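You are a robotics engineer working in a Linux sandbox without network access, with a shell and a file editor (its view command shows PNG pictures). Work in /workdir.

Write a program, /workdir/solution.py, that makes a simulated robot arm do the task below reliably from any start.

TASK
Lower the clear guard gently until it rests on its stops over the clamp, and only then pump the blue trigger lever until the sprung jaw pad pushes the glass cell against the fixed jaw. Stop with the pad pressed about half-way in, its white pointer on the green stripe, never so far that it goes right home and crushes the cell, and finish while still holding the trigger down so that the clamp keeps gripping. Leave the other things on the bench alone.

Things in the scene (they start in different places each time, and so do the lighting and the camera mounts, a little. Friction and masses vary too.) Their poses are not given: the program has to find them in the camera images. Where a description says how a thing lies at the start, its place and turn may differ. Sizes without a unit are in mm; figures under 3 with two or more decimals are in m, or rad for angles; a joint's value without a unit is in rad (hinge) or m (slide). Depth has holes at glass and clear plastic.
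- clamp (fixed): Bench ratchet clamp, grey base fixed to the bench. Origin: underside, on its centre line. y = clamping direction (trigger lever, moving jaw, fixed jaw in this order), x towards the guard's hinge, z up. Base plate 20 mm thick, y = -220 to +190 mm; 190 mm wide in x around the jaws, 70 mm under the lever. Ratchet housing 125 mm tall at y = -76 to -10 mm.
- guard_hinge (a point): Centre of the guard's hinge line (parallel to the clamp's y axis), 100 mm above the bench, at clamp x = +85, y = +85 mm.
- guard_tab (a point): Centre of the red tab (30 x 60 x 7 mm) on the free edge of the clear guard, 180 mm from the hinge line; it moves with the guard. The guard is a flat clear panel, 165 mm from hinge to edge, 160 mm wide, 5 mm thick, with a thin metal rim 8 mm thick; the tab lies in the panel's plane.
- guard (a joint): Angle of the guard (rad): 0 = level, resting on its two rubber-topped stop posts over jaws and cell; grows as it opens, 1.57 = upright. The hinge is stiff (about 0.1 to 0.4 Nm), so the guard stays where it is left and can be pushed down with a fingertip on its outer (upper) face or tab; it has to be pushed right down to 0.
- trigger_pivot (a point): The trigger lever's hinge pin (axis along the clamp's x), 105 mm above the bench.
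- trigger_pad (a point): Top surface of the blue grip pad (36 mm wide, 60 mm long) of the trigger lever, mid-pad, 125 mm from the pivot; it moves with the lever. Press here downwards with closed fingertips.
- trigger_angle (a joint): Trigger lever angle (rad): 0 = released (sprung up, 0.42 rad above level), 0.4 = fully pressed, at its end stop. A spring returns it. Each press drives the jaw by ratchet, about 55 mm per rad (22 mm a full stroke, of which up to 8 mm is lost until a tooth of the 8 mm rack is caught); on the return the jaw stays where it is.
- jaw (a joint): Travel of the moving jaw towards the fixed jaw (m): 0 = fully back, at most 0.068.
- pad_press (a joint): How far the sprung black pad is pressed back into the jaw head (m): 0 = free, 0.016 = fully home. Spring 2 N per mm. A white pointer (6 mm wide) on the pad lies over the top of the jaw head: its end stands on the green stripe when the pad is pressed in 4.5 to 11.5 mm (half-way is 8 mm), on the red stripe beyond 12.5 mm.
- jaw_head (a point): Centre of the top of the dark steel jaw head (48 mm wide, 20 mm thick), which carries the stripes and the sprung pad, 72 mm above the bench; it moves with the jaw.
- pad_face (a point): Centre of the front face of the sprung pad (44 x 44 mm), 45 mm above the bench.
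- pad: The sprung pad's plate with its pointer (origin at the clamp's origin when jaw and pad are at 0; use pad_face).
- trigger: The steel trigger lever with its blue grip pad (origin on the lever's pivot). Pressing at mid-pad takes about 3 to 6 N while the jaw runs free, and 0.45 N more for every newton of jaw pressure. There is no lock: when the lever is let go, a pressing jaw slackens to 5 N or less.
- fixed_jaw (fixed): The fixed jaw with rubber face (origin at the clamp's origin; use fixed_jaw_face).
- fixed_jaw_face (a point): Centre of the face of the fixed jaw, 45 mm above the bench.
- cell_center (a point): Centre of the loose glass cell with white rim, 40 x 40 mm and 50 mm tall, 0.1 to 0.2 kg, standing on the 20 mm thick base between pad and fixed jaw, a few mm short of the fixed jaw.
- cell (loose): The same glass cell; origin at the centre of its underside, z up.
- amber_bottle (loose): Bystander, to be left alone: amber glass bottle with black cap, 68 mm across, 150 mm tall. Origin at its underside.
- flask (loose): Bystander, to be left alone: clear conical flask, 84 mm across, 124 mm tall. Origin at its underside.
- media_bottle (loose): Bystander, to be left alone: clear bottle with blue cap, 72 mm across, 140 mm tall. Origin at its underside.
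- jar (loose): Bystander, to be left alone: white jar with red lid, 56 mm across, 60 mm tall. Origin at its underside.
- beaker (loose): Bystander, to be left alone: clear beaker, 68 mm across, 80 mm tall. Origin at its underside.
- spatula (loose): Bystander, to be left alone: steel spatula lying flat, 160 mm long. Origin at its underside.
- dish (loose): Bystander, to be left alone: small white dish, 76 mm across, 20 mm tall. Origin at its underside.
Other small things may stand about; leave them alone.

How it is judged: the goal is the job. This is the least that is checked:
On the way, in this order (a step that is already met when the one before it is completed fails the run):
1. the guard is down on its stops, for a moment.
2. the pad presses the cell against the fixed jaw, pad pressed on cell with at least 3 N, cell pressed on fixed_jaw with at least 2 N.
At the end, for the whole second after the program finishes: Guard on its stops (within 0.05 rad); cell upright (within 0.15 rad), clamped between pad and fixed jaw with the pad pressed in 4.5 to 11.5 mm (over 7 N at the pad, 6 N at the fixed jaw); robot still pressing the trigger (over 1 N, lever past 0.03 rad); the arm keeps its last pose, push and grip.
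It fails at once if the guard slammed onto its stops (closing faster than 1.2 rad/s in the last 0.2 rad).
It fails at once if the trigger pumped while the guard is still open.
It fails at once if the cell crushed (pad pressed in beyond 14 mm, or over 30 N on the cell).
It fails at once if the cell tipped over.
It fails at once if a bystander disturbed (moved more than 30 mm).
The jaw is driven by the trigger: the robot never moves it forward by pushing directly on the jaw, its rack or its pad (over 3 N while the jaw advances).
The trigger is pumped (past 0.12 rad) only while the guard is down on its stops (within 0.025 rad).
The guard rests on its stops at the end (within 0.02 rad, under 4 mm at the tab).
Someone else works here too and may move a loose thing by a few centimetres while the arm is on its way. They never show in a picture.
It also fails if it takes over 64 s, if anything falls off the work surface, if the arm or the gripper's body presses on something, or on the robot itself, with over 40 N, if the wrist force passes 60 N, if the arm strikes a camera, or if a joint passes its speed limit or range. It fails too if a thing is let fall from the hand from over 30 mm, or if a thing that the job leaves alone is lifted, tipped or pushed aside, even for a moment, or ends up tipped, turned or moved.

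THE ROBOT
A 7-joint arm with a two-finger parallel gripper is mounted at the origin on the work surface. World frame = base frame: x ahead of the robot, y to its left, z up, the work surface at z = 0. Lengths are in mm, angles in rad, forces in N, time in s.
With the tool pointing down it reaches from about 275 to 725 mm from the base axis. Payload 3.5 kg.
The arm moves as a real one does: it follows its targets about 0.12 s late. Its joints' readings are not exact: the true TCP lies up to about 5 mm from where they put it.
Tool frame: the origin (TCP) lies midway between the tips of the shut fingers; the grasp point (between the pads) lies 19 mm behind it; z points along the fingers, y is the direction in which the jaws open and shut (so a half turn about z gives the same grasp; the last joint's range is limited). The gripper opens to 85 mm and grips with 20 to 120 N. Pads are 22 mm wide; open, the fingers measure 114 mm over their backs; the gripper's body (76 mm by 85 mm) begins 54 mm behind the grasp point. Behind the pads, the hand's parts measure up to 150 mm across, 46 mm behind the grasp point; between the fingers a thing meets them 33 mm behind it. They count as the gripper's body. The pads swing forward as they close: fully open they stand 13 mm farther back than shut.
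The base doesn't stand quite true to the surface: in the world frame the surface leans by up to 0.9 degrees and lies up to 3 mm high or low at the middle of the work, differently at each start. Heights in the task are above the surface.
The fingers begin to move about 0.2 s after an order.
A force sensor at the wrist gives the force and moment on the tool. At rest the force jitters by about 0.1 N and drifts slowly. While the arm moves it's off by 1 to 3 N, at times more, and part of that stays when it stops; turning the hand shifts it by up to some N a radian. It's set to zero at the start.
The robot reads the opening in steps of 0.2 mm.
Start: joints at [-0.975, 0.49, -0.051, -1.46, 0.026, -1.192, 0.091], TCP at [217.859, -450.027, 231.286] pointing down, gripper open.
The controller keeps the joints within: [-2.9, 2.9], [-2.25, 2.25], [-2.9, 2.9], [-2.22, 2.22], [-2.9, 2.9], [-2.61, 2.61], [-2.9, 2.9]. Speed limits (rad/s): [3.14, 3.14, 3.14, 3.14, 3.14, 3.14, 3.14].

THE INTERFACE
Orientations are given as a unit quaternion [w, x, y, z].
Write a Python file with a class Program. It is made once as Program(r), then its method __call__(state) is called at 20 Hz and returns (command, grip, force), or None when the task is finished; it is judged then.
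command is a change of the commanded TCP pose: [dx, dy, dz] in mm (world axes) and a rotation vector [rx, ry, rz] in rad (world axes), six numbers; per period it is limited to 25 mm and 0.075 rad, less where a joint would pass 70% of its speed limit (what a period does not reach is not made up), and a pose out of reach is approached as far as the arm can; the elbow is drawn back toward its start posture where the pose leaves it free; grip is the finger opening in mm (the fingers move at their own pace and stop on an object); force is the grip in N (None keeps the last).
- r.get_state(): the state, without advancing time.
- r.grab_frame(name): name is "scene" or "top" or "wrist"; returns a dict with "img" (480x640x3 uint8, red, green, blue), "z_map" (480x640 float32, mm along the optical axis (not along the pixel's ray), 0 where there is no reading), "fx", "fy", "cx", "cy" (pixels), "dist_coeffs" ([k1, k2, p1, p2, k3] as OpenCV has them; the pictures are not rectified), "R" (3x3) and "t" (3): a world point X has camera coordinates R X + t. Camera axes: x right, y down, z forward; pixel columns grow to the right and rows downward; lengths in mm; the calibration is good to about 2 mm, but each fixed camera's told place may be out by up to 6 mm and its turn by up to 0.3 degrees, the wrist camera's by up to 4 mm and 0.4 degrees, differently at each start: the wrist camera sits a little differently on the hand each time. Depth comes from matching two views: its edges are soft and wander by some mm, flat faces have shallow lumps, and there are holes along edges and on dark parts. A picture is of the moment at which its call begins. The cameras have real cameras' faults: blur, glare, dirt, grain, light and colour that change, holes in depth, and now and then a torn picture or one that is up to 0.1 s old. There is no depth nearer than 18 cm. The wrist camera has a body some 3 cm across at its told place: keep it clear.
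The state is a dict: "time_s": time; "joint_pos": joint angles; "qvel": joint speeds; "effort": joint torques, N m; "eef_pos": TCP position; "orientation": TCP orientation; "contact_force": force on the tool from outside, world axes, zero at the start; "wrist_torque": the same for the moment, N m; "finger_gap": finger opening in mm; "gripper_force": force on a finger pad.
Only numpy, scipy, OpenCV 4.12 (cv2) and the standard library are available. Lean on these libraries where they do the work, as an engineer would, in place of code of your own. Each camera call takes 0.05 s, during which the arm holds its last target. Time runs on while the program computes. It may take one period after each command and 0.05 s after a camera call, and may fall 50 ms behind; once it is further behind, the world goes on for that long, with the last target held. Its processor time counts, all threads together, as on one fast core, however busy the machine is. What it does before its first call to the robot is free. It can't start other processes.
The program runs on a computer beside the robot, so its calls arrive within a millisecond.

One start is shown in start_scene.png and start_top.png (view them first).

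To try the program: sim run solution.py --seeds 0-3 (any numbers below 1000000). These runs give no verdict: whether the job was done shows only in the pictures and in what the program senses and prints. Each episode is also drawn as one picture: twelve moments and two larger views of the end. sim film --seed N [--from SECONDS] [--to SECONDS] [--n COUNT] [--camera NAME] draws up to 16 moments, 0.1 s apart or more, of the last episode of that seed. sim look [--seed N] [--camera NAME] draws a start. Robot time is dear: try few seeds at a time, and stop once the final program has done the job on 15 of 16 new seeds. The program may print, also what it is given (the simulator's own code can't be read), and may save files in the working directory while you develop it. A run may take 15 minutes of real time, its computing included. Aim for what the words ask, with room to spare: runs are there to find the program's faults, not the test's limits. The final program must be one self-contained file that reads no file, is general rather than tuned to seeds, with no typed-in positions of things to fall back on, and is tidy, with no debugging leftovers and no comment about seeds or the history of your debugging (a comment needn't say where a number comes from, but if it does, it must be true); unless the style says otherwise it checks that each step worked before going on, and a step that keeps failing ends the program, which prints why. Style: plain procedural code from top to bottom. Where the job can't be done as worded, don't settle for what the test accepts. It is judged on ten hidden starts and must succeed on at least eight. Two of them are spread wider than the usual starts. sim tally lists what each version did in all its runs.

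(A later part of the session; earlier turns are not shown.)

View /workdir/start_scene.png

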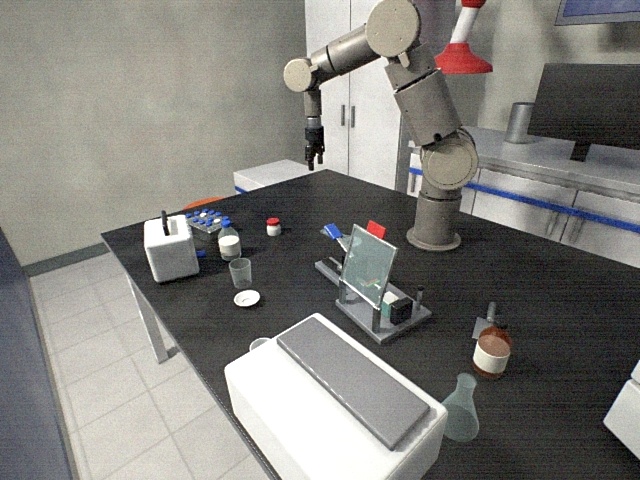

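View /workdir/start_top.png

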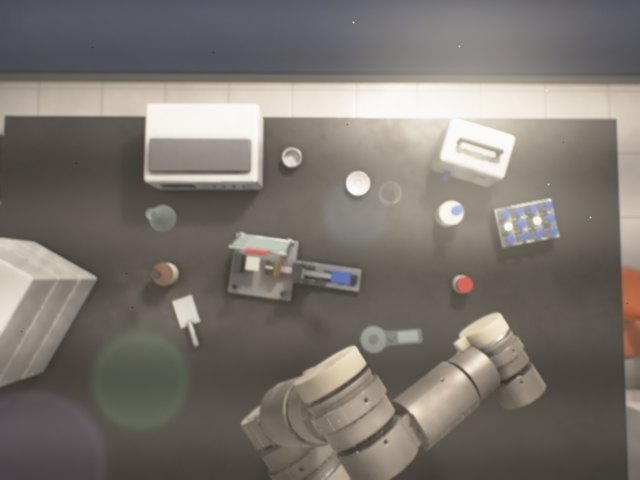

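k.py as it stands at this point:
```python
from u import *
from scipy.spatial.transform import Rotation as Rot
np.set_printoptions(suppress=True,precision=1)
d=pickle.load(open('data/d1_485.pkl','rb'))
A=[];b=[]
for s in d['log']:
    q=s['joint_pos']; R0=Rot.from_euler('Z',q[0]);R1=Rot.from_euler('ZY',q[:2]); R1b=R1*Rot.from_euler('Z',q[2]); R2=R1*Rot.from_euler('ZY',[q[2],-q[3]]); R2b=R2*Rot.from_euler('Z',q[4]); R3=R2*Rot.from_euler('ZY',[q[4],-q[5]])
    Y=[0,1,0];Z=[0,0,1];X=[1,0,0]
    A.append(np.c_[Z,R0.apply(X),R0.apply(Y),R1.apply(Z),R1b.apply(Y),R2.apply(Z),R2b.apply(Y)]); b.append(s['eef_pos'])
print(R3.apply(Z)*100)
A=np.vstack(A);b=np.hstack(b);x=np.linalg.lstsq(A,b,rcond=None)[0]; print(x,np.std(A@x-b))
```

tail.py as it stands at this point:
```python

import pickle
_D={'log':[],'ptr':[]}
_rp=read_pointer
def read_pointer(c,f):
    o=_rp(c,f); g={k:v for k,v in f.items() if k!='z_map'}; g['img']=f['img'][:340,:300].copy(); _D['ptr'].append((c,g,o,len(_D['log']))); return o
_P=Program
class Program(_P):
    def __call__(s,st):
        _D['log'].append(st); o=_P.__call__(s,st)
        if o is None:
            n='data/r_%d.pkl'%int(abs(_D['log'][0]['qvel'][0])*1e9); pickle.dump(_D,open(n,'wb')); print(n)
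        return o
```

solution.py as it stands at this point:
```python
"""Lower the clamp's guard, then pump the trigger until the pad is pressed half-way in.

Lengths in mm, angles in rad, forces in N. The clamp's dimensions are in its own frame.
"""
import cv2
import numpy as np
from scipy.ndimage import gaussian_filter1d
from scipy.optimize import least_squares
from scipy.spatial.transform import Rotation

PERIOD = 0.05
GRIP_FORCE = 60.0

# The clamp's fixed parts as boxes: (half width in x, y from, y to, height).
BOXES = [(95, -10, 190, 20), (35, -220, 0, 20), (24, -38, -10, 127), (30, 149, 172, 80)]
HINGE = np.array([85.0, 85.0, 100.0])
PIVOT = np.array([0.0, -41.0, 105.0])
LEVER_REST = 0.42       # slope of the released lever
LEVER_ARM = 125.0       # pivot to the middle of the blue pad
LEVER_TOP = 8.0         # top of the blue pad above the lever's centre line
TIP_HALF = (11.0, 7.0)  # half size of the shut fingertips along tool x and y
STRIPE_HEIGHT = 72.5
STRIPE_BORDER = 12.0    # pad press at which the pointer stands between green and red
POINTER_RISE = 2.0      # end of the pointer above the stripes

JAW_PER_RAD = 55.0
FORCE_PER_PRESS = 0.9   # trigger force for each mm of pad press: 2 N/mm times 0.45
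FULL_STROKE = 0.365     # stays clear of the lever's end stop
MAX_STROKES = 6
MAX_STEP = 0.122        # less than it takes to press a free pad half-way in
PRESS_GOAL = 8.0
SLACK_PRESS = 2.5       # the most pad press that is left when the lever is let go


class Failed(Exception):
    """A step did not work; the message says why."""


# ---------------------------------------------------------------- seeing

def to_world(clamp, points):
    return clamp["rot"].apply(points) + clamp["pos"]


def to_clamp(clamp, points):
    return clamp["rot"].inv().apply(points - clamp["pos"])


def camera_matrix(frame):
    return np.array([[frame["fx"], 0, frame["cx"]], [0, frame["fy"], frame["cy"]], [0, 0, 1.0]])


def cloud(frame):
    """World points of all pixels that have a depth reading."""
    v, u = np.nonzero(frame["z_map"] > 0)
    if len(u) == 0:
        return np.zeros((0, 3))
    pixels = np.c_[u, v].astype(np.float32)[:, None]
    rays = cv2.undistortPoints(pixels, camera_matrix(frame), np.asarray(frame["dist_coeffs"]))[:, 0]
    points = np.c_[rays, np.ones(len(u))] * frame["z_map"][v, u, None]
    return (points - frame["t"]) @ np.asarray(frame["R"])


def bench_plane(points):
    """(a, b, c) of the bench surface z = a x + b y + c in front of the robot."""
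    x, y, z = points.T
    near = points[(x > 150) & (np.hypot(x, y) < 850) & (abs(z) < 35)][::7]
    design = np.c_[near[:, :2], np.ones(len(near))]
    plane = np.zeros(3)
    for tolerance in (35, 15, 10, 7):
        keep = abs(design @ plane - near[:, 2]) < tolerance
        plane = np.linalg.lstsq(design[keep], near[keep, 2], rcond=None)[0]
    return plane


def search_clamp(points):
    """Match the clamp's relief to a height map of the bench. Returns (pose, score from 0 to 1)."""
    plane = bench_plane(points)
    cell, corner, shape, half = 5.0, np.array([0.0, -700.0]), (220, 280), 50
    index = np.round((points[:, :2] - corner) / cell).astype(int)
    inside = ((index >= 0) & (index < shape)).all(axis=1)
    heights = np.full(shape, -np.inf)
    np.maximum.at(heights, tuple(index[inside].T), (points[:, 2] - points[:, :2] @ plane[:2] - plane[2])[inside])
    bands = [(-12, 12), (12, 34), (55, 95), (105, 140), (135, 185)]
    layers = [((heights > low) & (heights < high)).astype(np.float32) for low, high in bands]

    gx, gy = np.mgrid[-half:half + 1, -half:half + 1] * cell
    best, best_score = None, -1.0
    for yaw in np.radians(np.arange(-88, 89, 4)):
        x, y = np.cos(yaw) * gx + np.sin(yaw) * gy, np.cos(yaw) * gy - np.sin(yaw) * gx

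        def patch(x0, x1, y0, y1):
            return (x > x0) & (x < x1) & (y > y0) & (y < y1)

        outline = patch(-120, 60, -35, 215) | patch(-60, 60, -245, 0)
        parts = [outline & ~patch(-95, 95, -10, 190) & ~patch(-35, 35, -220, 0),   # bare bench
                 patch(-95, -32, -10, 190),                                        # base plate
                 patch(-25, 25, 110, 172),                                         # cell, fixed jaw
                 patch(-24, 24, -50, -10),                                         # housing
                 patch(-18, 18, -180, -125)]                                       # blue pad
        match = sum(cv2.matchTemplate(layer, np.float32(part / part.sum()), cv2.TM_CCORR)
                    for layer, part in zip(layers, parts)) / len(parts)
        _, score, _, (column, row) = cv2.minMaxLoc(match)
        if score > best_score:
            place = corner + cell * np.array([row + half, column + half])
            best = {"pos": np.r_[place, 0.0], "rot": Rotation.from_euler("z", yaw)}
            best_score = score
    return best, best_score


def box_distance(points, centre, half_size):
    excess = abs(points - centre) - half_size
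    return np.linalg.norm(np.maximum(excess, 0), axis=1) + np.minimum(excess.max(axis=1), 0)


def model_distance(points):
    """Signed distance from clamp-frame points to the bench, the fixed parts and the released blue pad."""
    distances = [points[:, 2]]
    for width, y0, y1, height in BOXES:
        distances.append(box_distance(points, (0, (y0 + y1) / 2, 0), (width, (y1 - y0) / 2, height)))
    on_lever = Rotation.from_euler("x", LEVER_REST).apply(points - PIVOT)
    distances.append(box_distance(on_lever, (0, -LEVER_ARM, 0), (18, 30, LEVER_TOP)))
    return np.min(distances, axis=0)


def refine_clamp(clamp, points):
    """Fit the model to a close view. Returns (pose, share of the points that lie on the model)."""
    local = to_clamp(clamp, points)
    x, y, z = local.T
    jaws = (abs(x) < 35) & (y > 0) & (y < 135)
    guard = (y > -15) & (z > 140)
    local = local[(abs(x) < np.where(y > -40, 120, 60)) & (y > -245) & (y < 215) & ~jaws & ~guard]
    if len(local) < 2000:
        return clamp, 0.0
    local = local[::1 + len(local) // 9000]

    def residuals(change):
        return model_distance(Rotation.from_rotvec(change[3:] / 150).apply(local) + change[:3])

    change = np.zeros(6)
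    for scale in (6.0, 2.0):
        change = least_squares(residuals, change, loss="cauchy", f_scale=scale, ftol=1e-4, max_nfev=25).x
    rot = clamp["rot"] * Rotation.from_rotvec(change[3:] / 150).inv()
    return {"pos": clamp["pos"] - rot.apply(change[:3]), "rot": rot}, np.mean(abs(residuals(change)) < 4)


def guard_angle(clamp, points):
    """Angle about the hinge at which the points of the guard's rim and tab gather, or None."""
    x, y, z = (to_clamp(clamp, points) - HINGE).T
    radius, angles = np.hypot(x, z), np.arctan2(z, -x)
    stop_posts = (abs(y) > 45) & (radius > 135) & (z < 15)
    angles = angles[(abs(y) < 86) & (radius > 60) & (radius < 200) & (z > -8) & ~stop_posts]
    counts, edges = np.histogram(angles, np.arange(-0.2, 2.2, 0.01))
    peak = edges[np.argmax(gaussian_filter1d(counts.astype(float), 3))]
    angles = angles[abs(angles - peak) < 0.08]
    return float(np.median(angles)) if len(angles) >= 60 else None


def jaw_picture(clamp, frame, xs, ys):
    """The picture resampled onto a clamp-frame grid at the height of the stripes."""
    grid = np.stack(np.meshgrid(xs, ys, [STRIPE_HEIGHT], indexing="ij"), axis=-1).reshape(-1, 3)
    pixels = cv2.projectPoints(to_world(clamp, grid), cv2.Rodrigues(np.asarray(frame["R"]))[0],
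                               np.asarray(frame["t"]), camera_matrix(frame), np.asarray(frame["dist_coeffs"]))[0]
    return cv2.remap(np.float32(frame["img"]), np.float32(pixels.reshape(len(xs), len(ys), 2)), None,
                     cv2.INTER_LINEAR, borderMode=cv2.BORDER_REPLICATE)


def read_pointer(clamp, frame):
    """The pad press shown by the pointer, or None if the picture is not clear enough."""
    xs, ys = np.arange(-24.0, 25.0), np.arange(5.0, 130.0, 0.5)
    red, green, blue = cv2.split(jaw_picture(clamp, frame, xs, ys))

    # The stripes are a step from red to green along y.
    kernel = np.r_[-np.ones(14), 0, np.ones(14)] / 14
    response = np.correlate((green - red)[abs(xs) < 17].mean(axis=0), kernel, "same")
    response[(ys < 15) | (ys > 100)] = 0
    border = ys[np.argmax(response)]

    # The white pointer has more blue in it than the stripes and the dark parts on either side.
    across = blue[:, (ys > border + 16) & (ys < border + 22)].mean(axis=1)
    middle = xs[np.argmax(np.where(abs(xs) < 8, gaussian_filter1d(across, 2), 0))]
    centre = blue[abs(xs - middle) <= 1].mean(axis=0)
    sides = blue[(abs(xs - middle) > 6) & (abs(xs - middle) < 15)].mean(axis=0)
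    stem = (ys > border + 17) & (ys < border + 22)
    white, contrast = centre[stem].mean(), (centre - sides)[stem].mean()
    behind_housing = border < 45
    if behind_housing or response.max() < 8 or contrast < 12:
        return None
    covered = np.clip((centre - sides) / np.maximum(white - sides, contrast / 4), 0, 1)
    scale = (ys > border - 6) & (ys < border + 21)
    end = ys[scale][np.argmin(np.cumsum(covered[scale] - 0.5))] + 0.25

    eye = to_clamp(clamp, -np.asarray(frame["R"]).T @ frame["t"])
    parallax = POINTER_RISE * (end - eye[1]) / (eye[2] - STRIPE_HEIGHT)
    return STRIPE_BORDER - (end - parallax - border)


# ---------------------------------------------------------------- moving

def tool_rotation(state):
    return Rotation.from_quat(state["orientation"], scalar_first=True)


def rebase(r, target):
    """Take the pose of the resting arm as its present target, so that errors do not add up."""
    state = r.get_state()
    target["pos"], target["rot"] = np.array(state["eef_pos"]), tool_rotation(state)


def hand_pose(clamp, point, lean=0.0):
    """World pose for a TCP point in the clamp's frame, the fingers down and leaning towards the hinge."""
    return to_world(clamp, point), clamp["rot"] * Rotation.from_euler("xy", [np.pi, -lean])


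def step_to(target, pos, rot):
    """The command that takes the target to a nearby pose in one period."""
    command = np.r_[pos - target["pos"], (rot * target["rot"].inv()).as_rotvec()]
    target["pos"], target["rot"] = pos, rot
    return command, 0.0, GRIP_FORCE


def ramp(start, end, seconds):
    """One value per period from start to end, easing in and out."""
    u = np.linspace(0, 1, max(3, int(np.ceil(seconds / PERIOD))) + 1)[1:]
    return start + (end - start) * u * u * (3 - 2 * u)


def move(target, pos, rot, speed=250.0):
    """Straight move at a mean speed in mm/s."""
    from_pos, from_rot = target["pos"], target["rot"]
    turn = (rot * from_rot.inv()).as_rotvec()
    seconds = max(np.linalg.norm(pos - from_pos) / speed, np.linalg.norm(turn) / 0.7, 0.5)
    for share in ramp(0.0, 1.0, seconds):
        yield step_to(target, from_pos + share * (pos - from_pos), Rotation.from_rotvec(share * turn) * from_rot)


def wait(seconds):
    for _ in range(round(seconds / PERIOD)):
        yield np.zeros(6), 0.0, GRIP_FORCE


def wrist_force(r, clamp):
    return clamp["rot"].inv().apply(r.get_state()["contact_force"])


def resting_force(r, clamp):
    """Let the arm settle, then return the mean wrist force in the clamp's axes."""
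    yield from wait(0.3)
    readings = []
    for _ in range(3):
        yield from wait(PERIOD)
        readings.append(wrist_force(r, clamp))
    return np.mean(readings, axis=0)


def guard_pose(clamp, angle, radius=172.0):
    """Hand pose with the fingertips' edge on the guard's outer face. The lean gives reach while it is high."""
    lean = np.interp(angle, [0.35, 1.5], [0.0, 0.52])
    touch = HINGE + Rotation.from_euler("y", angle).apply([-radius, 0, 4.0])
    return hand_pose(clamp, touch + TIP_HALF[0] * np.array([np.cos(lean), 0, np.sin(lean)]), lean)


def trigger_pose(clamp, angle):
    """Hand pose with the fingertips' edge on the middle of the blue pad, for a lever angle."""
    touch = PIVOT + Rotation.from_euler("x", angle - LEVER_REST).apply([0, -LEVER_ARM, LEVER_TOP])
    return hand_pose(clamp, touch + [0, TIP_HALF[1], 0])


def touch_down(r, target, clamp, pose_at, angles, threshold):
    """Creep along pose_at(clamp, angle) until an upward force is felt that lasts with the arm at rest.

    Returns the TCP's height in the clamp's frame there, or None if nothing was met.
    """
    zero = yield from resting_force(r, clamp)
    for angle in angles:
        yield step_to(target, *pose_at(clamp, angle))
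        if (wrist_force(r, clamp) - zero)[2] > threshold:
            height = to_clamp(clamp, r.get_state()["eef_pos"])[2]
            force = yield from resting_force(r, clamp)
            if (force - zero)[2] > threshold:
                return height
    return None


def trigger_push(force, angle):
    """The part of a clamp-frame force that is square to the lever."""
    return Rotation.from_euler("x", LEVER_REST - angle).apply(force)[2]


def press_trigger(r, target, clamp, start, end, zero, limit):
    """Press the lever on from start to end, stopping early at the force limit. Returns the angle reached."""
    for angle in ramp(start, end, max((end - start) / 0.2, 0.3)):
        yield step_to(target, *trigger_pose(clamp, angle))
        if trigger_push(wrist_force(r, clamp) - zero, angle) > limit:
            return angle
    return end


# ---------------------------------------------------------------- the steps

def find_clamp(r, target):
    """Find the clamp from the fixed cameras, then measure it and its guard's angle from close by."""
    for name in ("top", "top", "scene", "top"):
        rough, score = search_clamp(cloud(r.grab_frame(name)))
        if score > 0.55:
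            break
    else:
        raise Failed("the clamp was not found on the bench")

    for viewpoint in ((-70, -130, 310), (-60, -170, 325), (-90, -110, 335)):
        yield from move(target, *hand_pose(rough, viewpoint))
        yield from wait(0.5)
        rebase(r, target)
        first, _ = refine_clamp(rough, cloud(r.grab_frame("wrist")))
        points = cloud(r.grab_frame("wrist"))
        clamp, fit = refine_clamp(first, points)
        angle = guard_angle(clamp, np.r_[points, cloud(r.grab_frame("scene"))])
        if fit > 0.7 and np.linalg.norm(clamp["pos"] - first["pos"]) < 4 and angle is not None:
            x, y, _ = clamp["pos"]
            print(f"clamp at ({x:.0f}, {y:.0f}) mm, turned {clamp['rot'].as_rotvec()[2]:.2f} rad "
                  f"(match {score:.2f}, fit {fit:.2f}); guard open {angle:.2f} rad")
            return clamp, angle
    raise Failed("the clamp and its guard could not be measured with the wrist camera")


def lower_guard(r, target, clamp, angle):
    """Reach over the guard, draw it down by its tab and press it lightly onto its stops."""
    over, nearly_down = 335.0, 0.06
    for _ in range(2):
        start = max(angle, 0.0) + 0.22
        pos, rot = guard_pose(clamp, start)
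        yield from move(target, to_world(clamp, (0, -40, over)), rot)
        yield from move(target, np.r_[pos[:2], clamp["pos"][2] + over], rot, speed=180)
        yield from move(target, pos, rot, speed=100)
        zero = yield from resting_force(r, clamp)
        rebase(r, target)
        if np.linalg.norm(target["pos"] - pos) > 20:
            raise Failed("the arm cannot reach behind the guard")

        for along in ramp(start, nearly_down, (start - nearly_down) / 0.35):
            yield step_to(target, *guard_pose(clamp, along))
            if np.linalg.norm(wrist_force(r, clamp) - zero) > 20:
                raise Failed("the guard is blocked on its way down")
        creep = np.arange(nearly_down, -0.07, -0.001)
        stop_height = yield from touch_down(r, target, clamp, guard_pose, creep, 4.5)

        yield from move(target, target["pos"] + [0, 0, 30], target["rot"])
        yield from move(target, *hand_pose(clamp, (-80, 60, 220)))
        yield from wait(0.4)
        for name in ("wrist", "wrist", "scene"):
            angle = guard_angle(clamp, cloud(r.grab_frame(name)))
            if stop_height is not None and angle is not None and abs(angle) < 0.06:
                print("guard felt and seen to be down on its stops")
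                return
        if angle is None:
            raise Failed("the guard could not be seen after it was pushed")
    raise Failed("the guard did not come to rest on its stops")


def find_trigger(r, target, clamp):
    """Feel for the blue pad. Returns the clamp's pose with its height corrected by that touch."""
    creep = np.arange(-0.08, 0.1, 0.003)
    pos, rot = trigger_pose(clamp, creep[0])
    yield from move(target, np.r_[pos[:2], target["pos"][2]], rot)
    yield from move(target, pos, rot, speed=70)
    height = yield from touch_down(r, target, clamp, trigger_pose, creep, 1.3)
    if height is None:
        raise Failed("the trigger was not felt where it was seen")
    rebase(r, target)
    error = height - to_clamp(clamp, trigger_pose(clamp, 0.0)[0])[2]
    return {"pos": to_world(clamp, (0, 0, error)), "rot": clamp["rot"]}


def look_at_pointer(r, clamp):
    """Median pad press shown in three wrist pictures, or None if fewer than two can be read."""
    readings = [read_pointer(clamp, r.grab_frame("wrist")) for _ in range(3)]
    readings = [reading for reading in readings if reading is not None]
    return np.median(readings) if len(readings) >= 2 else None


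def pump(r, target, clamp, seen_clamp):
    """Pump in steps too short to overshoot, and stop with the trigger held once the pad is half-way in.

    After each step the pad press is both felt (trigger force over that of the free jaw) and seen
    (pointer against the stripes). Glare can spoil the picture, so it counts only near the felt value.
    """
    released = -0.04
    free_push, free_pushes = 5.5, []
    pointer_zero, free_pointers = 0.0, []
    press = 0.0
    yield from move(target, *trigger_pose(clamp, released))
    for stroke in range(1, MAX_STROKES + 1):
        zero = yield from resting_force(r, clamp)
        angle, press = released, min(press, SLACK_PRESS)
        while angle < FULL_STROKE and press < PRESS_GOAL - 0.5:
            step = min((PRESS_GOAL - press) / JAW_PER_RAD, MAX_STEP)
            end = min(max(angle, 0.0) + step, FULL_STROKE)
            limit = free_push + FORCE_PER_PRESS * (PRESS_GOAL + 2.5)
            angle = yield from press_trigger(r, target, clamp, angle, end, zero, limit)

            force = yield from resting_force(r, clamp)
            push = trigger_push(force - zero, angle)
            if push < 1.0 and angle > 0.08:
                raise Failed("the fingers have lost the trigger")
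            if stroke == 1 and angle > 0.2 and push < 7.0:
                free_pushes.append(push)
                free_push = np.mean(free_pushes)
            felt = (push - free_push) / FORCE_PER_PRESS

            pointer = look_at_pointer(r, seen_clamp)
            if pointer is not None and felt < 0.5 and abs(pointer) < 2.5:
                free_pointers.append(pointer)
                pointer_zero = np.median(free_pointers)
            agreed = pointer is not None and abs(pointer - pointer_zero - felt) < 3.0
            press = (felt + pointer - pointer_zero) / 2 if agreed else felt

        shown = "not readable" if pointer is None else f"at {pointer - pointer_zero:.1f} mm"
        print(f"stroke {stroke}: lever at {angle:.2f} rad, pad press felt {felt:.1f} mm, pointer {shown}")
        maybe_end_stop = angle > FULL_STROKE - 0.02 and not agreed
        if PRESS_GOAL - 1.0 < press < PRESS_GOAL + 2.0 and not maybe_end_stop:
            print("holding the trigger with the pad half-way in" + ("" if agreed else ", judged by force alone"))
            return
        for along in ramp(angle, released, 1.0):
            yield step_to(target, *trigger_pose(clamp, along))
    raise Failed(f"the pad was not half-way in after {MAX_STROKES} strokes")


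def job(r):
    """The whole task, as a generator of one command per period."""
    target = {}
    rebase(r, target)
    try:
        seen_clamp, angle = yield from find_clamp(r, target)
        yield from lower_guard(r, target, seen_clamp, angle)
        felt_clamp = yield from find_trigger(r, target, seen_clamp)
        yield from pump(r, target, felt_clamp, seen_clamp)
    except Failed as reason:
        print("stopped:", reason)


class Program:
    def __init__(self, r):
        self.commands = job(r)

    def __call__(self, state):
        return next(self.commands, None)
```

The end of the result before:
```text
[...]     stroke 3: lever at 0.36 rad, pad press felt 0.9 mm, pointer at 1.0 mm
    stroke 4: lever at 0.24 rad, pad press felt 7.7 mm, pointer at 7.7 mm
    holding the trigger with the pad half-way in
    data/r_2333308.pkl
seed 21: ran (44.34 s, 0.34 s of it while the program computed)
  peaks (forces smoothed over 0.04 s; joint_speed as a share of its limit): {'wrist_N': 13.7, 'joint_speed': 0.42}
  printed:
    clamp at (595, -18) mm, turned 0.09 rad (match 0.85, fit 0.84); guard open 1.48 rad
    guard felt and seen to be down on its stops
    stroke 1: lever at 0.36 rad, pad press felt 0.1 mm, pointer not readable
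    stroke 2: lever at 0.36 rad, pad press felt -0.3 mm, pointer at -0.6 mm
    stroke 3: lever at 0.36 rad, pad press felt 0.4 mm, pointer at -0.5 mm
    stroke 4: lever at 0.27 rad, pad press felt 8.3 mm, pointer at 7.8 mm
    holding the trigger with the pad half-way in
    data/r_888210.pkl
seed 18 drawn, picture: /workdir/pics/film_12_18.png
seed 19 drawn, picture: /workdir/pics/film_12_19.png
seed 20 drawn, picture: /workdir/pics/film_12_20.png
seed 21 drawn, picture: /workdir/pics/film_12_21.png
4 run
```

```bash
cd /workdir; python3 - <<'E'
s=open('solution.py').read()
s=s.replace('''    for name in ("top", "top", "scene", "top"):
        rough, score = search_clamp(cloud(r.grab_frame(name)))
        if score > 0.55:''','''    for name, least_score in (("top", 0.55), ("top", 0.55), ("scene", 0.35)):
        rough, score = search_clamp(cloud(r.grab_frame(name)))
        if score > least_score:''')
s=s.replace("Returns (pose, share of the points that lie on the model).","Returns (pose, share of the raised points that lie on the model).")
s=s.replace('''    if len(local) < 2000:''','''    if np.sum(local[:, 2] > 12) < 1500:''')
s=s.replace('''    return {"pos": clamp["pos"] - rot.apply(change[:3]), "rot": rot}, np.mean(abs(residuals(change)) < 4)''','''    fit = np.mean(abs(residuals(change)[local[:, 2] > 12]) < 4)
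    return {"pos": clamp["pos"] - rot.apply(change[:3]), "rot": rot}, fit''')
s=s.replace("fit > 0.7 and","fit > 0.55 and")
open('solution.py','w').write(s)
E
python3 - <<'E'
from solution import *; import pickle
np.set_printoptions(suppress=True,precision=2,linewidth=200)
d=pickle.load(open('data/d1_485.pkl','rb'))
c,s=search_clamp(cloud(d['top'])); P=cloud(d['w'][0][1][0])
for off,y in (([0,0,0],0),([0,0,0],3.14),([0,0,0],1.5),([0,-400,0],0),([300,0,0],0)):
    c2,q=refine_clamp({'pos':c['pos']+off,'rot':c['rot']*Rotation.from_euler('z',y)},P); c2,q=refine_clamp(c2,P); print(off,y,q,guard_angle(c2,P))
for n in (951940,3335556,2333308,888210):
    D=pickle.load(open('data/r_%d.pkl'%n,'rb')); c=D['ptr'][0][0]; L=D['log']
    p=to_clamp(c,np.array([s['eef_pos'] for s in L])); F=np.array([s['contact_force'] for s in L]); t=np.array([s['time_s'] for s in L]); q=np.array([s['joint_pos'] for s in L])
    k=np.nonzero((p[:,1]>70)&(p[:,2]<140))[0]; v=np.gradient(p[:,2],t)
    arc=np.nonzero(p[:,1]>80)[0]
    print(n,'max closing rad/s %.2f'%(-v[k].min()/165),'stop N %.1f'%(F[k,2].max()-np.median(F[k,2])),'q',q.min(0),q.max(0))
    print('  |F| on arc',np.linalg.norm(F[arc]-F[arc[25]],axis=1)[25::8].round(1))
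E
cat >> tail.py <<'E'
_job=job; _ga=guard_angle
def guard_angle(c,P):
    a=_ga(c,P); Q=to_clamp(c,P); k=(abs(Q[:,0]+97)<9)&(abs(Q[:,1]-85)<22)&(Q[:,2]>80)
    if a is not None and a<.3: print('tab top z',np.median(Q[k,2]))
    return a
def job(r):
    yield from _job(r)
    c=_D['ptr'][0][0]
    for _ in range(4):
        f=yield from resting_force(r,c); print('hold',f.round(1),look_at_pointer(r,c))
E
cat solution.py tail.py > dev3.py; sim run dev3.py --seeds 28-28; sim film --seed 28 --from 5 --to 13 --n 12 --camera scene
```

```text
[0, 0, 0] 0 0.7481119502443359 1.244410143489771
[0, 0, 0] 3.14 0.4162485065710872 0.20341895735862514
[0, 0, 0] 1.5 0.3791107603262299 0.15831727733309914
[0, -400, 0] 0 0.0 None
[300, 0, 0] 0 0.027011817670230726 None
951940 max closing rad/s 0.32 stop N 9.5 q [-0.97  0.05 -0.16 -1.96 -0.49 -1.32  0.09] [ 0.47  0.65  0.13 -1.47  0.1  -0.73  1.07]
  |F| on arc [ 0.   0.6  1.2  1.1  1.8  1.   2.9  2.1  2.   2.2  2.6  2.8  2.1  2.1  2.4  2.4  2.4  2.3  2.4  2.6  2.2  1.9  1.9  9.4 11.7  0.7]
3335556 max closing rad/s 0.34 stop N 10.1 q [-0.97 -0.11 -0.27 -2.02 -0.33 -1.33 -0.34] [ 0.72  0.61  0.21 -1.47  0.17 -0.49  0.57]
  |F| on arc [ 0.   0.5  0.9  1.8  2.2  1.6  2.4  1.7  1.6  1.5  1.4  0.6  1.2  1.5  1.5  1.5  1.2  1.2  1.5  1.1  1.5 11.3  0.4  1.6]
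2333308 max closing rad/s 0.35 stop N 9.7 q [-0.97  0.05 -0.13 -1.91 -0.39 -1.34 -0.02] [ 0.25  0.64  0.11 -1.45  0.08 -0.65  0.82]
  |F| on arc [ 0.   0.9  1.2  2.3  2.5  3.2  2.7  3.   3.4  2.9  2.7  2.7  2.9  3.   3.   3.1  3.   3.   3.1  2.7  2.6  3.  12.2 12.   3.2]
888210 max closing rad/s 0.33 stop N 9.1 q [-0.97  0.24 -0.05 -1.59 -0.17 -1.49 -0.21] [ 0.26  0.86  0.32 -0.95  0.03 -0.69  0.22]
  |F| on arc [ 0.   0.7  1.   1.7  1.   0.7  1.2  0.5  1.6  1.1  1.3  1.4  1.3  1.1  1.8  1.8  1.   1.3  1.   1.1  0.9  1.4  1.6  1.9 10.4  1.   1.1]
seed 28: ran (44.55 s, 0.3 s of it while the program computed)
  peaks (forces smoothed over 0.04 s; joint_speed as a share of its limit): {'wrist_N': 13.01, 'joint_speed': 0.43}
  printed:
    clamp at (603, 67) mm, turned 0.21 rad (match 0.83, fit 0.78); guard open 1.43 rad
    tab top z 102.76782370086653
    guard felt and seen to be down on its stops
    stroke 1: lever at 0.36 rad, pad press felt 0.3 mm, pointer not readable
    stroke 2: lever at 0.36 rad, pad press felt 0.0 mm, pointer at 0.0 mm
    stroke 3: lever at 0.36 rad, pad press felt 0.4 mm, pointer at 0.6 mm
    stroke 4: lever at 0.24 rad, pad press felt 8.2 mm, pointer at 7.4 mm
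    holding the trigger with the pad half-way in
    hold [ 0.2  0.5 13.4] 7.320505604381054
    hold [ 0.3  0.5 13.3] 7.320493410604399
    hold [ 0.2  0.5 13.3] 7.320494208007986
    hold [ 0.2  0.6 13.2] 7.320494871961628
    data/r_1572741.pkl
seed 28 drawn, picture: /workdir/pics/film_13_28.png
1 run
picture: /workdir/pics/part_1_28.png
```

View /workdir/pics/part_1_28.png

```bash
cd /workdir; cat solution.py
```

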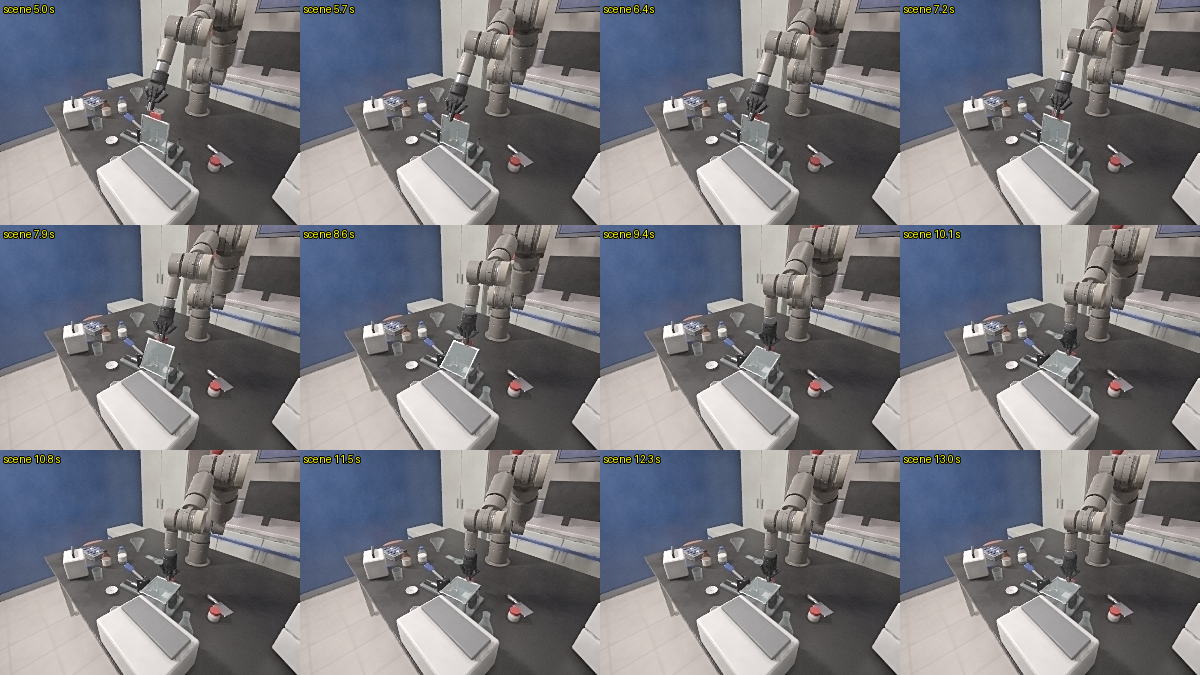

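```text
"""Lower the clamp's guard, then pump the trigger until the pad is pressed half-way in.

Lengths in mm, angles in rad, forces in N. The clamp's dimensions are in its own frame.
"""
import cv2
import numpy as np
from scipy.ndimage import gaussian_filter1d
from scipy.optimize import least_squares
from scipy.spatial.transform import Rotation

PERIOD = 0.05
GRIP_FORCE = 60.0

# The clamp's fixed parts as boxes: (half width in x, y from, y to, height).
BOXES = [(95, -10, 190, 20), (35, -220, 0, 20), (24, -38, -10, 127), (30, 149, 172, 80)]
HINGE = np.array([85.0, 85.0, 100.0])
PIVOT = np.array([0.0, -41.0, 105.0])
LEVER_REST = 0.42       # slope of the released lever
LEVER_ARM = 125.0       # pivot to the middle of the blue pad
LEVER_TOP = 8.0         # top of the blue pad above the lever's centre line
TIP_HALF = (11.0, 7.0)  # half size of the shut fingertips along tool x and y
STRIPE_HEIGHT = 72.5
STRIPE_BORDER = 12.0    # pad press at which the pointer stands between green and red
POINTER_RISE = 2.0      # end of the pointer above the stripes

JAW_PER_RAD = 55.0
FORCE_PER_PRESS = 0.9   # trigger force for each mm of pad press: 2 N/mm times 0.45
FULL_STROKE = 0.365     # stays clear of the lever's end stop
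MAX_STROKES = 6
MAX_STEP = 0.122        # less than it takes to press a free pad half-way in
PRESS_GOAL = 8.0
SLACK_PRESS = 2.5       # the most pad press that is left when the lever is let go


class Failed(Exception):
    """A step did not work; the message says why."""


# ---------------------------------------------------------------- seeing

def to_world(clamp, points):
    return clamp["rot"].apply(points) + clamp["pos"]


def to_clamp(clamp, points):
    return clamp["rot"].inv().apply(points - clamp["pos"])


def camera_matrix(frame):
    return np.array([[frame["fx"], 0, frame["cx"]], [0, frame["fy"], frame["cy"]], [0, 0, 1.0]])


def cloud(frame):
    """World points of all pixels that have a depth reading."""
    v, u = np.nonzero(frame["z_map"] > 0)
    if len(u) == 0:
        return np.zeros((0, 3))
    pixels = np.c_[u, v].astype(np.float32)[:, None]
    rays = cv2.undistortPoints(pixels, camera_matrix(frame), np.asarray(frame["dist_coeffs"]))[:, 0]
    points = np.c_[rays, np.ones(len(u))] * frame["z_map"][v, u, None]
    return (points - frame["t"]) @ np.asarray(frame["R"])


def bench_plane(points):
    """(a, b, c) of the bench surface z = a x + b y + c in front of the robot."""
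    x, y, z = points.T
    near = points[(x > 150) & (np.hypot(x, y) < 850) & (abs(z) < 35)][::7]
    design = np.c_[near[:, :2], np.ones(len(near))]
    plane = np.zeros(3)
    for tolerance in (35, 15, 10, 7):
        keep = abs(design @ plane - near[:, 2]) < tolerance
        plane = np.linalg.lstsq(design[keep], near[keep, 2], rcond=None)[0]
    return plane


def search_clamp(points):
    """Match the clamp's relief to a height map of the bench. Returns (pose, score from 0 to 1)."""
    plane = bench_plane(points)
    cell, corner, shape, half = 5.0, np.array([0.0, -700.0]), (220, 280), 50
    index = np.round((points[:, :2] - corner) / cell).astype(int)
    inside = ((index >= 0) & (index < shape)).all(axis=1)
    heights = np.full(shape, -np.inf)
    np.maximum.at(heights, tuple(index[inside].T), (points[:, 2] - points[:, :2] @ plane[:2] - plane[2])[inside])
    bands = [(-12, 12), (12, 34), (55, 95), (105, 140), (135, 185)]
    layers = [((heights > low) & (heights < high)).astype(np.float32) for low, high in bands]

    gx, gy = np.mgrid[-half:half + 1, -half:half + 1] * cell
    best, best_score = None, -1.0
    for yaw in np.radians(np.arange(-88, 89, 4)):
        x, y = np.cos(yaw) * gx + np.sin(yaw) * gy, np.cos(yaw) * gy - np.sin(yaw) * gx

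        def patch(x0, x1, y0, y1):
            return (x > x0) & (x < x1) & (y > y0) & (y < y1)

        outline = patch(-120, 60, -35, 215) | patch(-60, 60, -245, 0)
        parts = [outline & ~patch(-95, 95, -10, 190) & ~patch(-35, 35, -220, 0),   # bare bench
                 patch(-95, -32, -10, 190),                                        # base plate
                 patch(-25, 25, 110, 172),                                         # cell, fixed jaw
                 patch(-24, 24, -50, -10),                                         # housing
                 patch(-18, 18, -180, -125)]                                       # blue pad
        match = sum(cv2.matchTemplate(layer, np.float32(part / part.sum()), cv2.TM_CCORR)
                    for layer, part in zip(layers, parts)) / len(parts)
        _, score, _, (column, row) = cv2.minMaxLoc(match)
        if score > best_score:
            place = corner + cell * np.array([row + half, column + half])
            best = {"pos": np.r_[place, 0.0], "rot": Rotation.from_euler("z", yaw)}
            best_score = score
    return best, best_score


def box_distance(points, centre, half_size):
    excess = abs(points - centre) - half_size
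    return np.linalg.norm(np.maximum(excess, 0), axis=1) + np.minimum(excess.max(axis=1), 0)


def model_distance(points):
    """Signed distance from clamp-frame points to the bench, the fixed parts and the released blue pad."""
    distances = [points[:, 2]]
    for width, y0, y1, height in BOXES:
        distances.append(box_distance(points, (0, (y0 + y1) / 2, 0), (width, (y1 - y0) / 2, height)))
    on_lever = Rotation.from_euler("x", LEVER_REST).apply(points - PIVOT)
    distances.append(box_distance(on_lever, (0, -LEVER_ARM, 0), (18, 30, LEVER_TOP)))
    return np.min(distances, axis=0)


def refine_clamp(clamp, points):
    """Fit the model to a close view. Returns (pose, share of the raised points that lie on the model)."""
    local = to_clamp(clamp, points)
    x, y, z = local.T
    jaws = (abs(x) < 35) & (y > 0) & (y < 135)
    guard = (y > -15) & (z > 140)
    local = local[(abs(x) < np.where(y > -40, 120, 60)) & (y > -245) & (y < 215) & ~jaws & ~guard]
    if np.sum(local[:, 2] > 12) < 1500:
        return clamp, 0.0
    local = local[::1 + len(local) // 9000]

    def residuals(change):
        return model_distance(Rotation.from_rotvec(change[3:] / 150).apply(local) + change[:3])

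    change = np.zeros(6)
    for scale in (6.0, 2.0):
        change = least_squares(residuals, change, loss="cauchy", f_scale=scale, ftol=1e-4, max_nfev=25).x
    rot = clamp["rot"] * Rotation.from_rotvec(change[3:] / 150).inv()
    fit = np.mean(abs(residuals(change)[local[:, 2] > 12]) < 4)
    return {"pos": clamp["pos"] - rot.apply(change[:3]), "rot": rot}, fit


def guard_angle(clamp, points):
    """Angle about the hinge at which the points of the guard's rim and tab gather, or None."""
    x, y, z = (to_clamp(clamp, points) - HINGE).T
    radius, angles = np.hypot(x, z), np.arctan2(z, -x)
    stop_posts = (abs(y) > 45) & (radius > 135) & (z < 15)
    angles = angles[(abs(y) < 86) & (radius > 60) & (radius < 200) & (z > -8) & ~stop_posts]
    counts, edges = np.histogram(angles, np.arange(-0.2, 2.2, 0.01))
    peak = edges[np.argmax(gaussian_filter1d(counts.astype(float), 3))]
    angles = angles[abs(angles - peak) < 0.08]
    return float(np.median(angles)) if len(angles) >= 60 else None


def jaw_picture(clamp, frame, xs, ys):
    """The picture resampled onto a clamp-frame grid at the height of the stripes."""
    grid = np.stack(np.meshgrid(xs, ys, [STRIPE_HEIGHT], indexing="ij"), axis=-1).reshape(-1, 3)
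    pixels = cv2.projectPoints(to_world(clamp, grid), cv2.Rodrigues(np.asarray(frame["R"]))[0],
                               np.asarray(frame["t"]), camera_matrix(frame), np.asarray(frame["dist_coeffs"]))[0]
    return cv2.remap(np.float32(frame["img"]), np.float32(pixels.reshape(len(xs), len(ys), 2)), None,
                     cv2.INTER_LINEAR, borderMode=cv2.BORDER_REPLICATE)


def read_pointer(clamp, frame):
    """The pad press shown by the pointer, or None if the picture is not clear enough."""
    xs, ys = np.arange(-24.0, 25.0), np.arange(5.0, 130.0, 0.5)
    red, green, blue = cv2.split(jaw_picture(clamp, frame, xs, ys))

    # The stripes are a step from red to green along y.
    kernel = np.r_[-np.ones(14), 0, np.ones(14)] / 14
    response = np.correlate((green - red)[abs(xs) < 17].mean(axis=0), kernel, "same")
    response[(ys < 15) | (ys > 100)] = 0
    border = ys[np.argmax(response)]

    # The white pointer has more blue in it than the stripes and the dark parts on either side.
    across = blue[:, (ys > border + 16) & (ys < border + 22)].mean(axis=1)
    middle = xs[np.argmax(np.where(abs(xs) < 8, gaussian_filter1d(across, 2), 0))]
    centre = blue[abs(xs - middle) <= 1].mean(axis=0)
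    sides = blue[(abs(xs - middle) > 6) & (abs(xs - middle) < 15)].mean(axis=0)
    stem = (ys > border + 17) & (ys < border + 22)
    white, contrast = centre[stem].mean(), (centre - sides)[stem].mean()
    behind_housing = border < 45
    if behind_housing or response.max() < 8 or contrast < 12:
        return None
    covered = np.clip((centre - sides) / np.maximum(white - sides, contrast / 4), 0, 1)
    scale = (ys > border - 6) & (ys < border + 21)
    end = ys[scale][np.argmin(np.cumsum(covered[scale] - 0.5))] + 0.25

    eye = to_clamp(clamp, -np.asarray(frame["R"]).T @ frame["t"])
    parallax = POINTER_RISE * (end - eye[1]) / (eye[2] - STRIPE_HEIGHT)
    return STRIPE_BORDER - (end - parallax - border)


# ---------------------------------------------------------------- moving

def tool_rotation(state):
    return Rotation.from_quat(state["orientation"], scalar_first=True)


def rebase(r, target):
    """Take the pose of the resting arm as its present target, so that errors do not add up."""
    state = r.get_state()
    target["pos"], target["rot"] = np.array(state["eef_pos"]), tool_rotation(state)


def hand_pose(clamp, point, lean=0.0):
    """World pose for a TCP point in the clamp's frame, the fingers down and leaning towards the hinge."""
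    return to_world(clamp, point), clamp["rot"] * Rotation.from_euler("xy", [np.pi, -lean])


def step_to(target, pos, rot):
    """The command that takes the target to a nearby pose in one period."""
    command = np.r_[pos - target["pos"], (rot * target["rot"].inv()).as_rotvec()]
    target["pos"], target["rot"] = pos, rot
    return command, 0.0, GRIP_FORCE


def ramp(start, end, seconds):
    """One value per period from start to end, easing in and out."""
    u = np.linspace(0, 1, max(3, int(np.ceil(seconds / PERIOD))) + 1)[1:]
    return start + (end - start) * u * u * (3 - 2 * u)


def move(target, pos, rot, speed=250.0):
    """Straight move at a mean speed in mm/s."""
    from_pos, from_rot = target["pos"], target["rot"]
    turn = (rot * from_rot.inv()).as_rotvec()
    seconds = max(np.linalg.norm(pos - from_pos) / speed, np.linalg.norm(turn) / 0.7, 0.5)
    for share in ramp(0.0, 1.0, seconds):
        yield step_to(target, from_pos + share * (pos - from_pos), Rotation.from_rotvec(share * turn) * from_rot)


def wait(seconds):
    for _ in range(round(seconds / PERIOD)):
        yield np.zeros(6), 0.0, GRIP_FORCE


def wrist_force(r, clamp):
    return clamp["rot"].inv().apply(r.get_state()["contact_force"])


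def resting_force(r, clamp):
    """Let the arm settle, then return the mean wrist force in the clamp's axes."""
    yield from wait(0.3)
    readings = []
    for _ in range(3):
        yield from wait(PERIOD)
        readings.append(wrist_force(r, clamp))
    return np.mean(readings, axis=0)


def guard_pose(clamp, angle, radius=172.0):
    """Hand pose with the fingertips' edge on the guard's outer face. The lean gives reach while it is high."""
    lean = np.interp(angle, [0.35, 1.5], [0.0, 0.52])
    touch = HINGE + Rotation.from_euler("y", angle).apply([-radius, 0, 4.0])
    return hand_pose(clamp, touch + TIP_HALF[0] * np.array([np.cos(lean), 0, np.sin(lean)]), lean)


def trigger_pose(clamp, angle):
    """Hand pose with the fingertips' edge on the middle of the blue pad, for a lever angle."""
    touch = PIVOT + Rotation.from_euler("x", angle - LEVER_REST).apply([0, -LEVER_ARM, LEVER_TOP])
    return hand_pose(clamp, touch + [0, TIP_HALF[1], 0])


def touch_down(r, target, clamp, pose_at, angles, threshold):
    """Creep along pose_at(clamp, angle) until an upward force is felt that lasts with the arm at rest.

    Returns the TCP's height in the clamp's frame there, or None if nothing was met.
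    """
    zero = yield from resting_force(r, clamp)
    for angle in angles:
        yield step_to(target, *pose_at(clamp, angle))
        if (wrist_force(r, clamp) - zero)[2] > threshold:
            height = to_clamp(clamp, r.get_state()["eef_pos"])[2]
            force = yield from resting_force(r, clamp)
            if (force - zero)[2] > threshold:
                return height
    return None


def trigger_push(force, angle):
    """The part of a clamp-frame force that is square to the lever."""
    return Rotation.from_euler("x", LEVER_REST - angle).apply(force)[2]


def press_trigger(r, target, clamp, start, end, zero, limit):
    """Press the lever on from start to end, stopping early at the force limit. Returns the angle reached."""
    for angle in ramp(start, end, max((end - start) / 0.2, 0.3)):
        yield step_to(target, *trigger_pose(clamp, angle))
        if trigger_push(wrist_force(r, clamp) - zero, angle) > limit:
            return angle
    return end


# ---------------------------------------------------------------- the steps

def find_clamp(r, target):
    """Find the clamp from the fixed cameras, then measure it and its guard's angle from close by."""
    for name, least_score in (("top", 0.55), ("top", 0.55), ("scene", 0.35)):
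        rough, score = search_clamp(cloud(r.grab_frame(name)))
        if score > least_score:
            break
    else:
        raise Failed("the clamp was not found on the bench")

    for viewpoint in ((-70, -130, 310), (-60, -170, 325), (-90, -110, 335)):
        yield from move(target, *hand_pose(rough, viewpoint))
        yield from wait(0.5)
        rebase(r, target)
        first, _ = refine_clamp(rough, cloud(r.grab_frame("wrist")))
        points = cloud(r.grab_frame("wrist"))
        clamp, fit = refine_clamp(first, points)
        angle = guard_angle(clamp, np.r_[points, cloud(r.grab_frame("scene"))])
        if fit > 0.55 and np.linalg.norm(clamp["pos"] - first["pos"]) < 4 and angle is not None:
            x, y, _ = clamp["pos"]
            print(f"clamp at ({x:.0f}, {y:.0f}) mm, turned {clamp['rot'].as_rotvec()[2]:.2f} rad "
                  f"(match {score:.2f}, fit {fit:.2f}); guard open {angle:.2f} rad")
            return clamp, angle
    raise Failed("the clamp and its guard could not be measured with the wrist camera")


def lower_guard(r, target, clamp, angle):
    """Reach over the guard, draw it down by its tab and press it lightly onto its stops."""
    over, nearly_down = 335.0, 0.06
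    for _ in range(2):
        start = max(angle, 0.0) + 0.22
        pos, rot = guard_pose(clamp, start)
        yield from move(target, to_world(clamp, (0, -40, over)), rot)
        yield from move(target, np.r_[pos[:2], clamp["pos"][2] + over], rot, speed=180)
        yield from move(target, pos, rot, speed=100)
        zero = yield from resting_force(r, clamp)
        rebase(r, target)
        if np.linalg.norm(target["pos"] - pos) > 20:
            raise Failed("the arm cannot reach behind the guard")

        for along in ramp(start, nearly_down, (start - nearly_down) / 0.35):
            yield step_to(target, *guard_pose(clamp, along))
            if np.linalg.norm(wrist_force(r, clamp) - zero) > 20:
                raise Failed("the guard is blocked on its way down")
        creep = np.arange(nearly_down, -0.07, -0.001)
        stop_height = yield from touch_down(r, target, clamp, guard_pose, creep, 4.5)

        yield from move(target, target["pos"] + [0, 0, 30], target["rot"])
        yield from move(target, *hand_pose(clamp, (-80, 60, 220)))
        yield from wait(0.4)
        for name in ("wrist", "wrist", "scene"):
            angle = guard_angle(clamp, cloud(r.grab_frame(name)))
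            if stop_height is not None and angle is not None and abs(angle) < 0.06:
                print("guard felt and seen to be down on its stops")
                return
        if angle is None:
            raise Failed("the guard could not be seen after it was pushed")
    raise Failed("the guard did not come to rest on its stops")


def find_trigger(r, target, clamp):
    """Feel for the blue pad. Returns the clamp's pose with its height corrected by that touch."""
    creep = np.arange(-0.08, 0.1, 0.003)
    pos, rot = trigger_pose(clamp, creep[0])
    yield from move(target, np.r_[pos[:2], target["pos"][2]], rot)
    yield from move(target, pos, rot, speed=70)
    height = yield from touch_down(r, target, clamp, trigger_pose, creep, 1.3)
    if height is None:
        raise Failed("the trigger was not felt where it was seen")
    rebase(r, target)
    error = height - to_clamp(clamp, trigger_pose(clamp, 0.0)[0])[2]
    return {"pos": to_world(clamp, (0, 0, error)), "rot": clamp["rot"]}


def look_at_pointer(r, clamp):
    """Median pad press shown in three wrist pictures, or None if fewer than two can be read."""
    readings = [read_pointer(clamp, r.grab_frame("wrist")) for _ in range(3)]
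    readings = [reading for reading in readings if reading is not None]
    return np.median(readings) if len(readings) >= 2 else None


def pump(r, target, clamp, seen_clamp):
    """Pump in steps too short to overshoot, and stop with the trigger held once the pad is half-way in.

    After each step the pad press is both felt (trigger force over that of the free jaw) and seen
    (pointer against the stripes). Glare can spoil the picture, so it counts only near the felt value.
    """
    released = -0.04
    free_push, free_pushes = 5.5, []
    pointer_zero, free_pointers = 0.0, []
    press = 0.0
    yield from move(target, *trigger_pose(clamp, released))
    for stroke in range(1, MAX_STROKES + 1):
        zero = yield from resting_force(r, clamp)
        angle, press = released, min(press, SLACK_PRESS)
        while angle < FULL_STROKE and press < PRESS_GOAL - 0.5:
            step = min((PRESS_GOAL - press) / JAW_PER_RAD, MAX_STEP)
            end = min(max(angle, 0.0) + step, FULL_STROKE)
            limit = free_push + FORCE_PER_PRESS * (PRESS_GOAL + 2.5)
            angle = yield from press_trigger(r, target, clamp, angle, end, zero, limit)

            force = yield from resting_force(r, clamp)
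            push = trigger_push(force - zero, angle)
            if push < 1.0 and angle > 0.08:
                raise Failed("the fingers have lost the trigger")
            if stroke == 1 and angle > 0.2 and push < 7.0:
                free_pushes.append(push)
                free_push = np.mean(free_pushes)
            felt = (push - free_push) / FORCE_PER_PRESS

            pointer = look_at_pointer(r, seen_clamp)
            if pointer is not None and felt < 0.5 and abs(pointer) < 2.5:
                free_pointers.append(pointer)
                pointer_zero = np.median(free_pointers)
            agreed = pointer is not None and abs(pointer - pointer_zero - felt) < 3.0
            press = (felt + pointer - pointer_zero) / 2 if agreed else felt

        shown = "not readable" if pointer is None else f"at {pointer - pointer_zero:.1f} mm"
        print(f"stroke {stroke}: lever at {angle:.2f} rad, pad press felt {felt:.1f} mm, pointer {shown}")
        maybe_end_stop = angle > FULL_STROKE - 0.02 and not agreed
        if PRESS_GOAL - 1.0 < press < PRESS_GOAL + 2.0 and not maybe_end_stop:
            print("holding the trigger with the pad half-way in" + ("" if agreed else ", judged by force alone"))
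            return
        for along in ramp(angle, released, 1.0):
            yield step_to(target, *trigger_pose(clamp, along))
    raise Failed(f"the pad was not half-way in after {MAX_STROKES} strokes")


def job(r):
    """The whole task, as a generator of one command per period."""
    target = {}
    rebase(r, target)
    try:
        seen_clamp, angle = yield from find_clamp(r, target)
        yield from lower_guard(r, target, seen_clamp, angle)
        felt_clamp = yield from find_trigger(r, target, seen_clamp)
        yield from pump(r, target, felt_clamp, seen_clamp)
    except Failed as reason:
        print("stopped:", reason)


class Program:
    def __init__(self, r):
        self.commands = job(r)

    def __call__(self, state):
        return next(self.commands, None)
```

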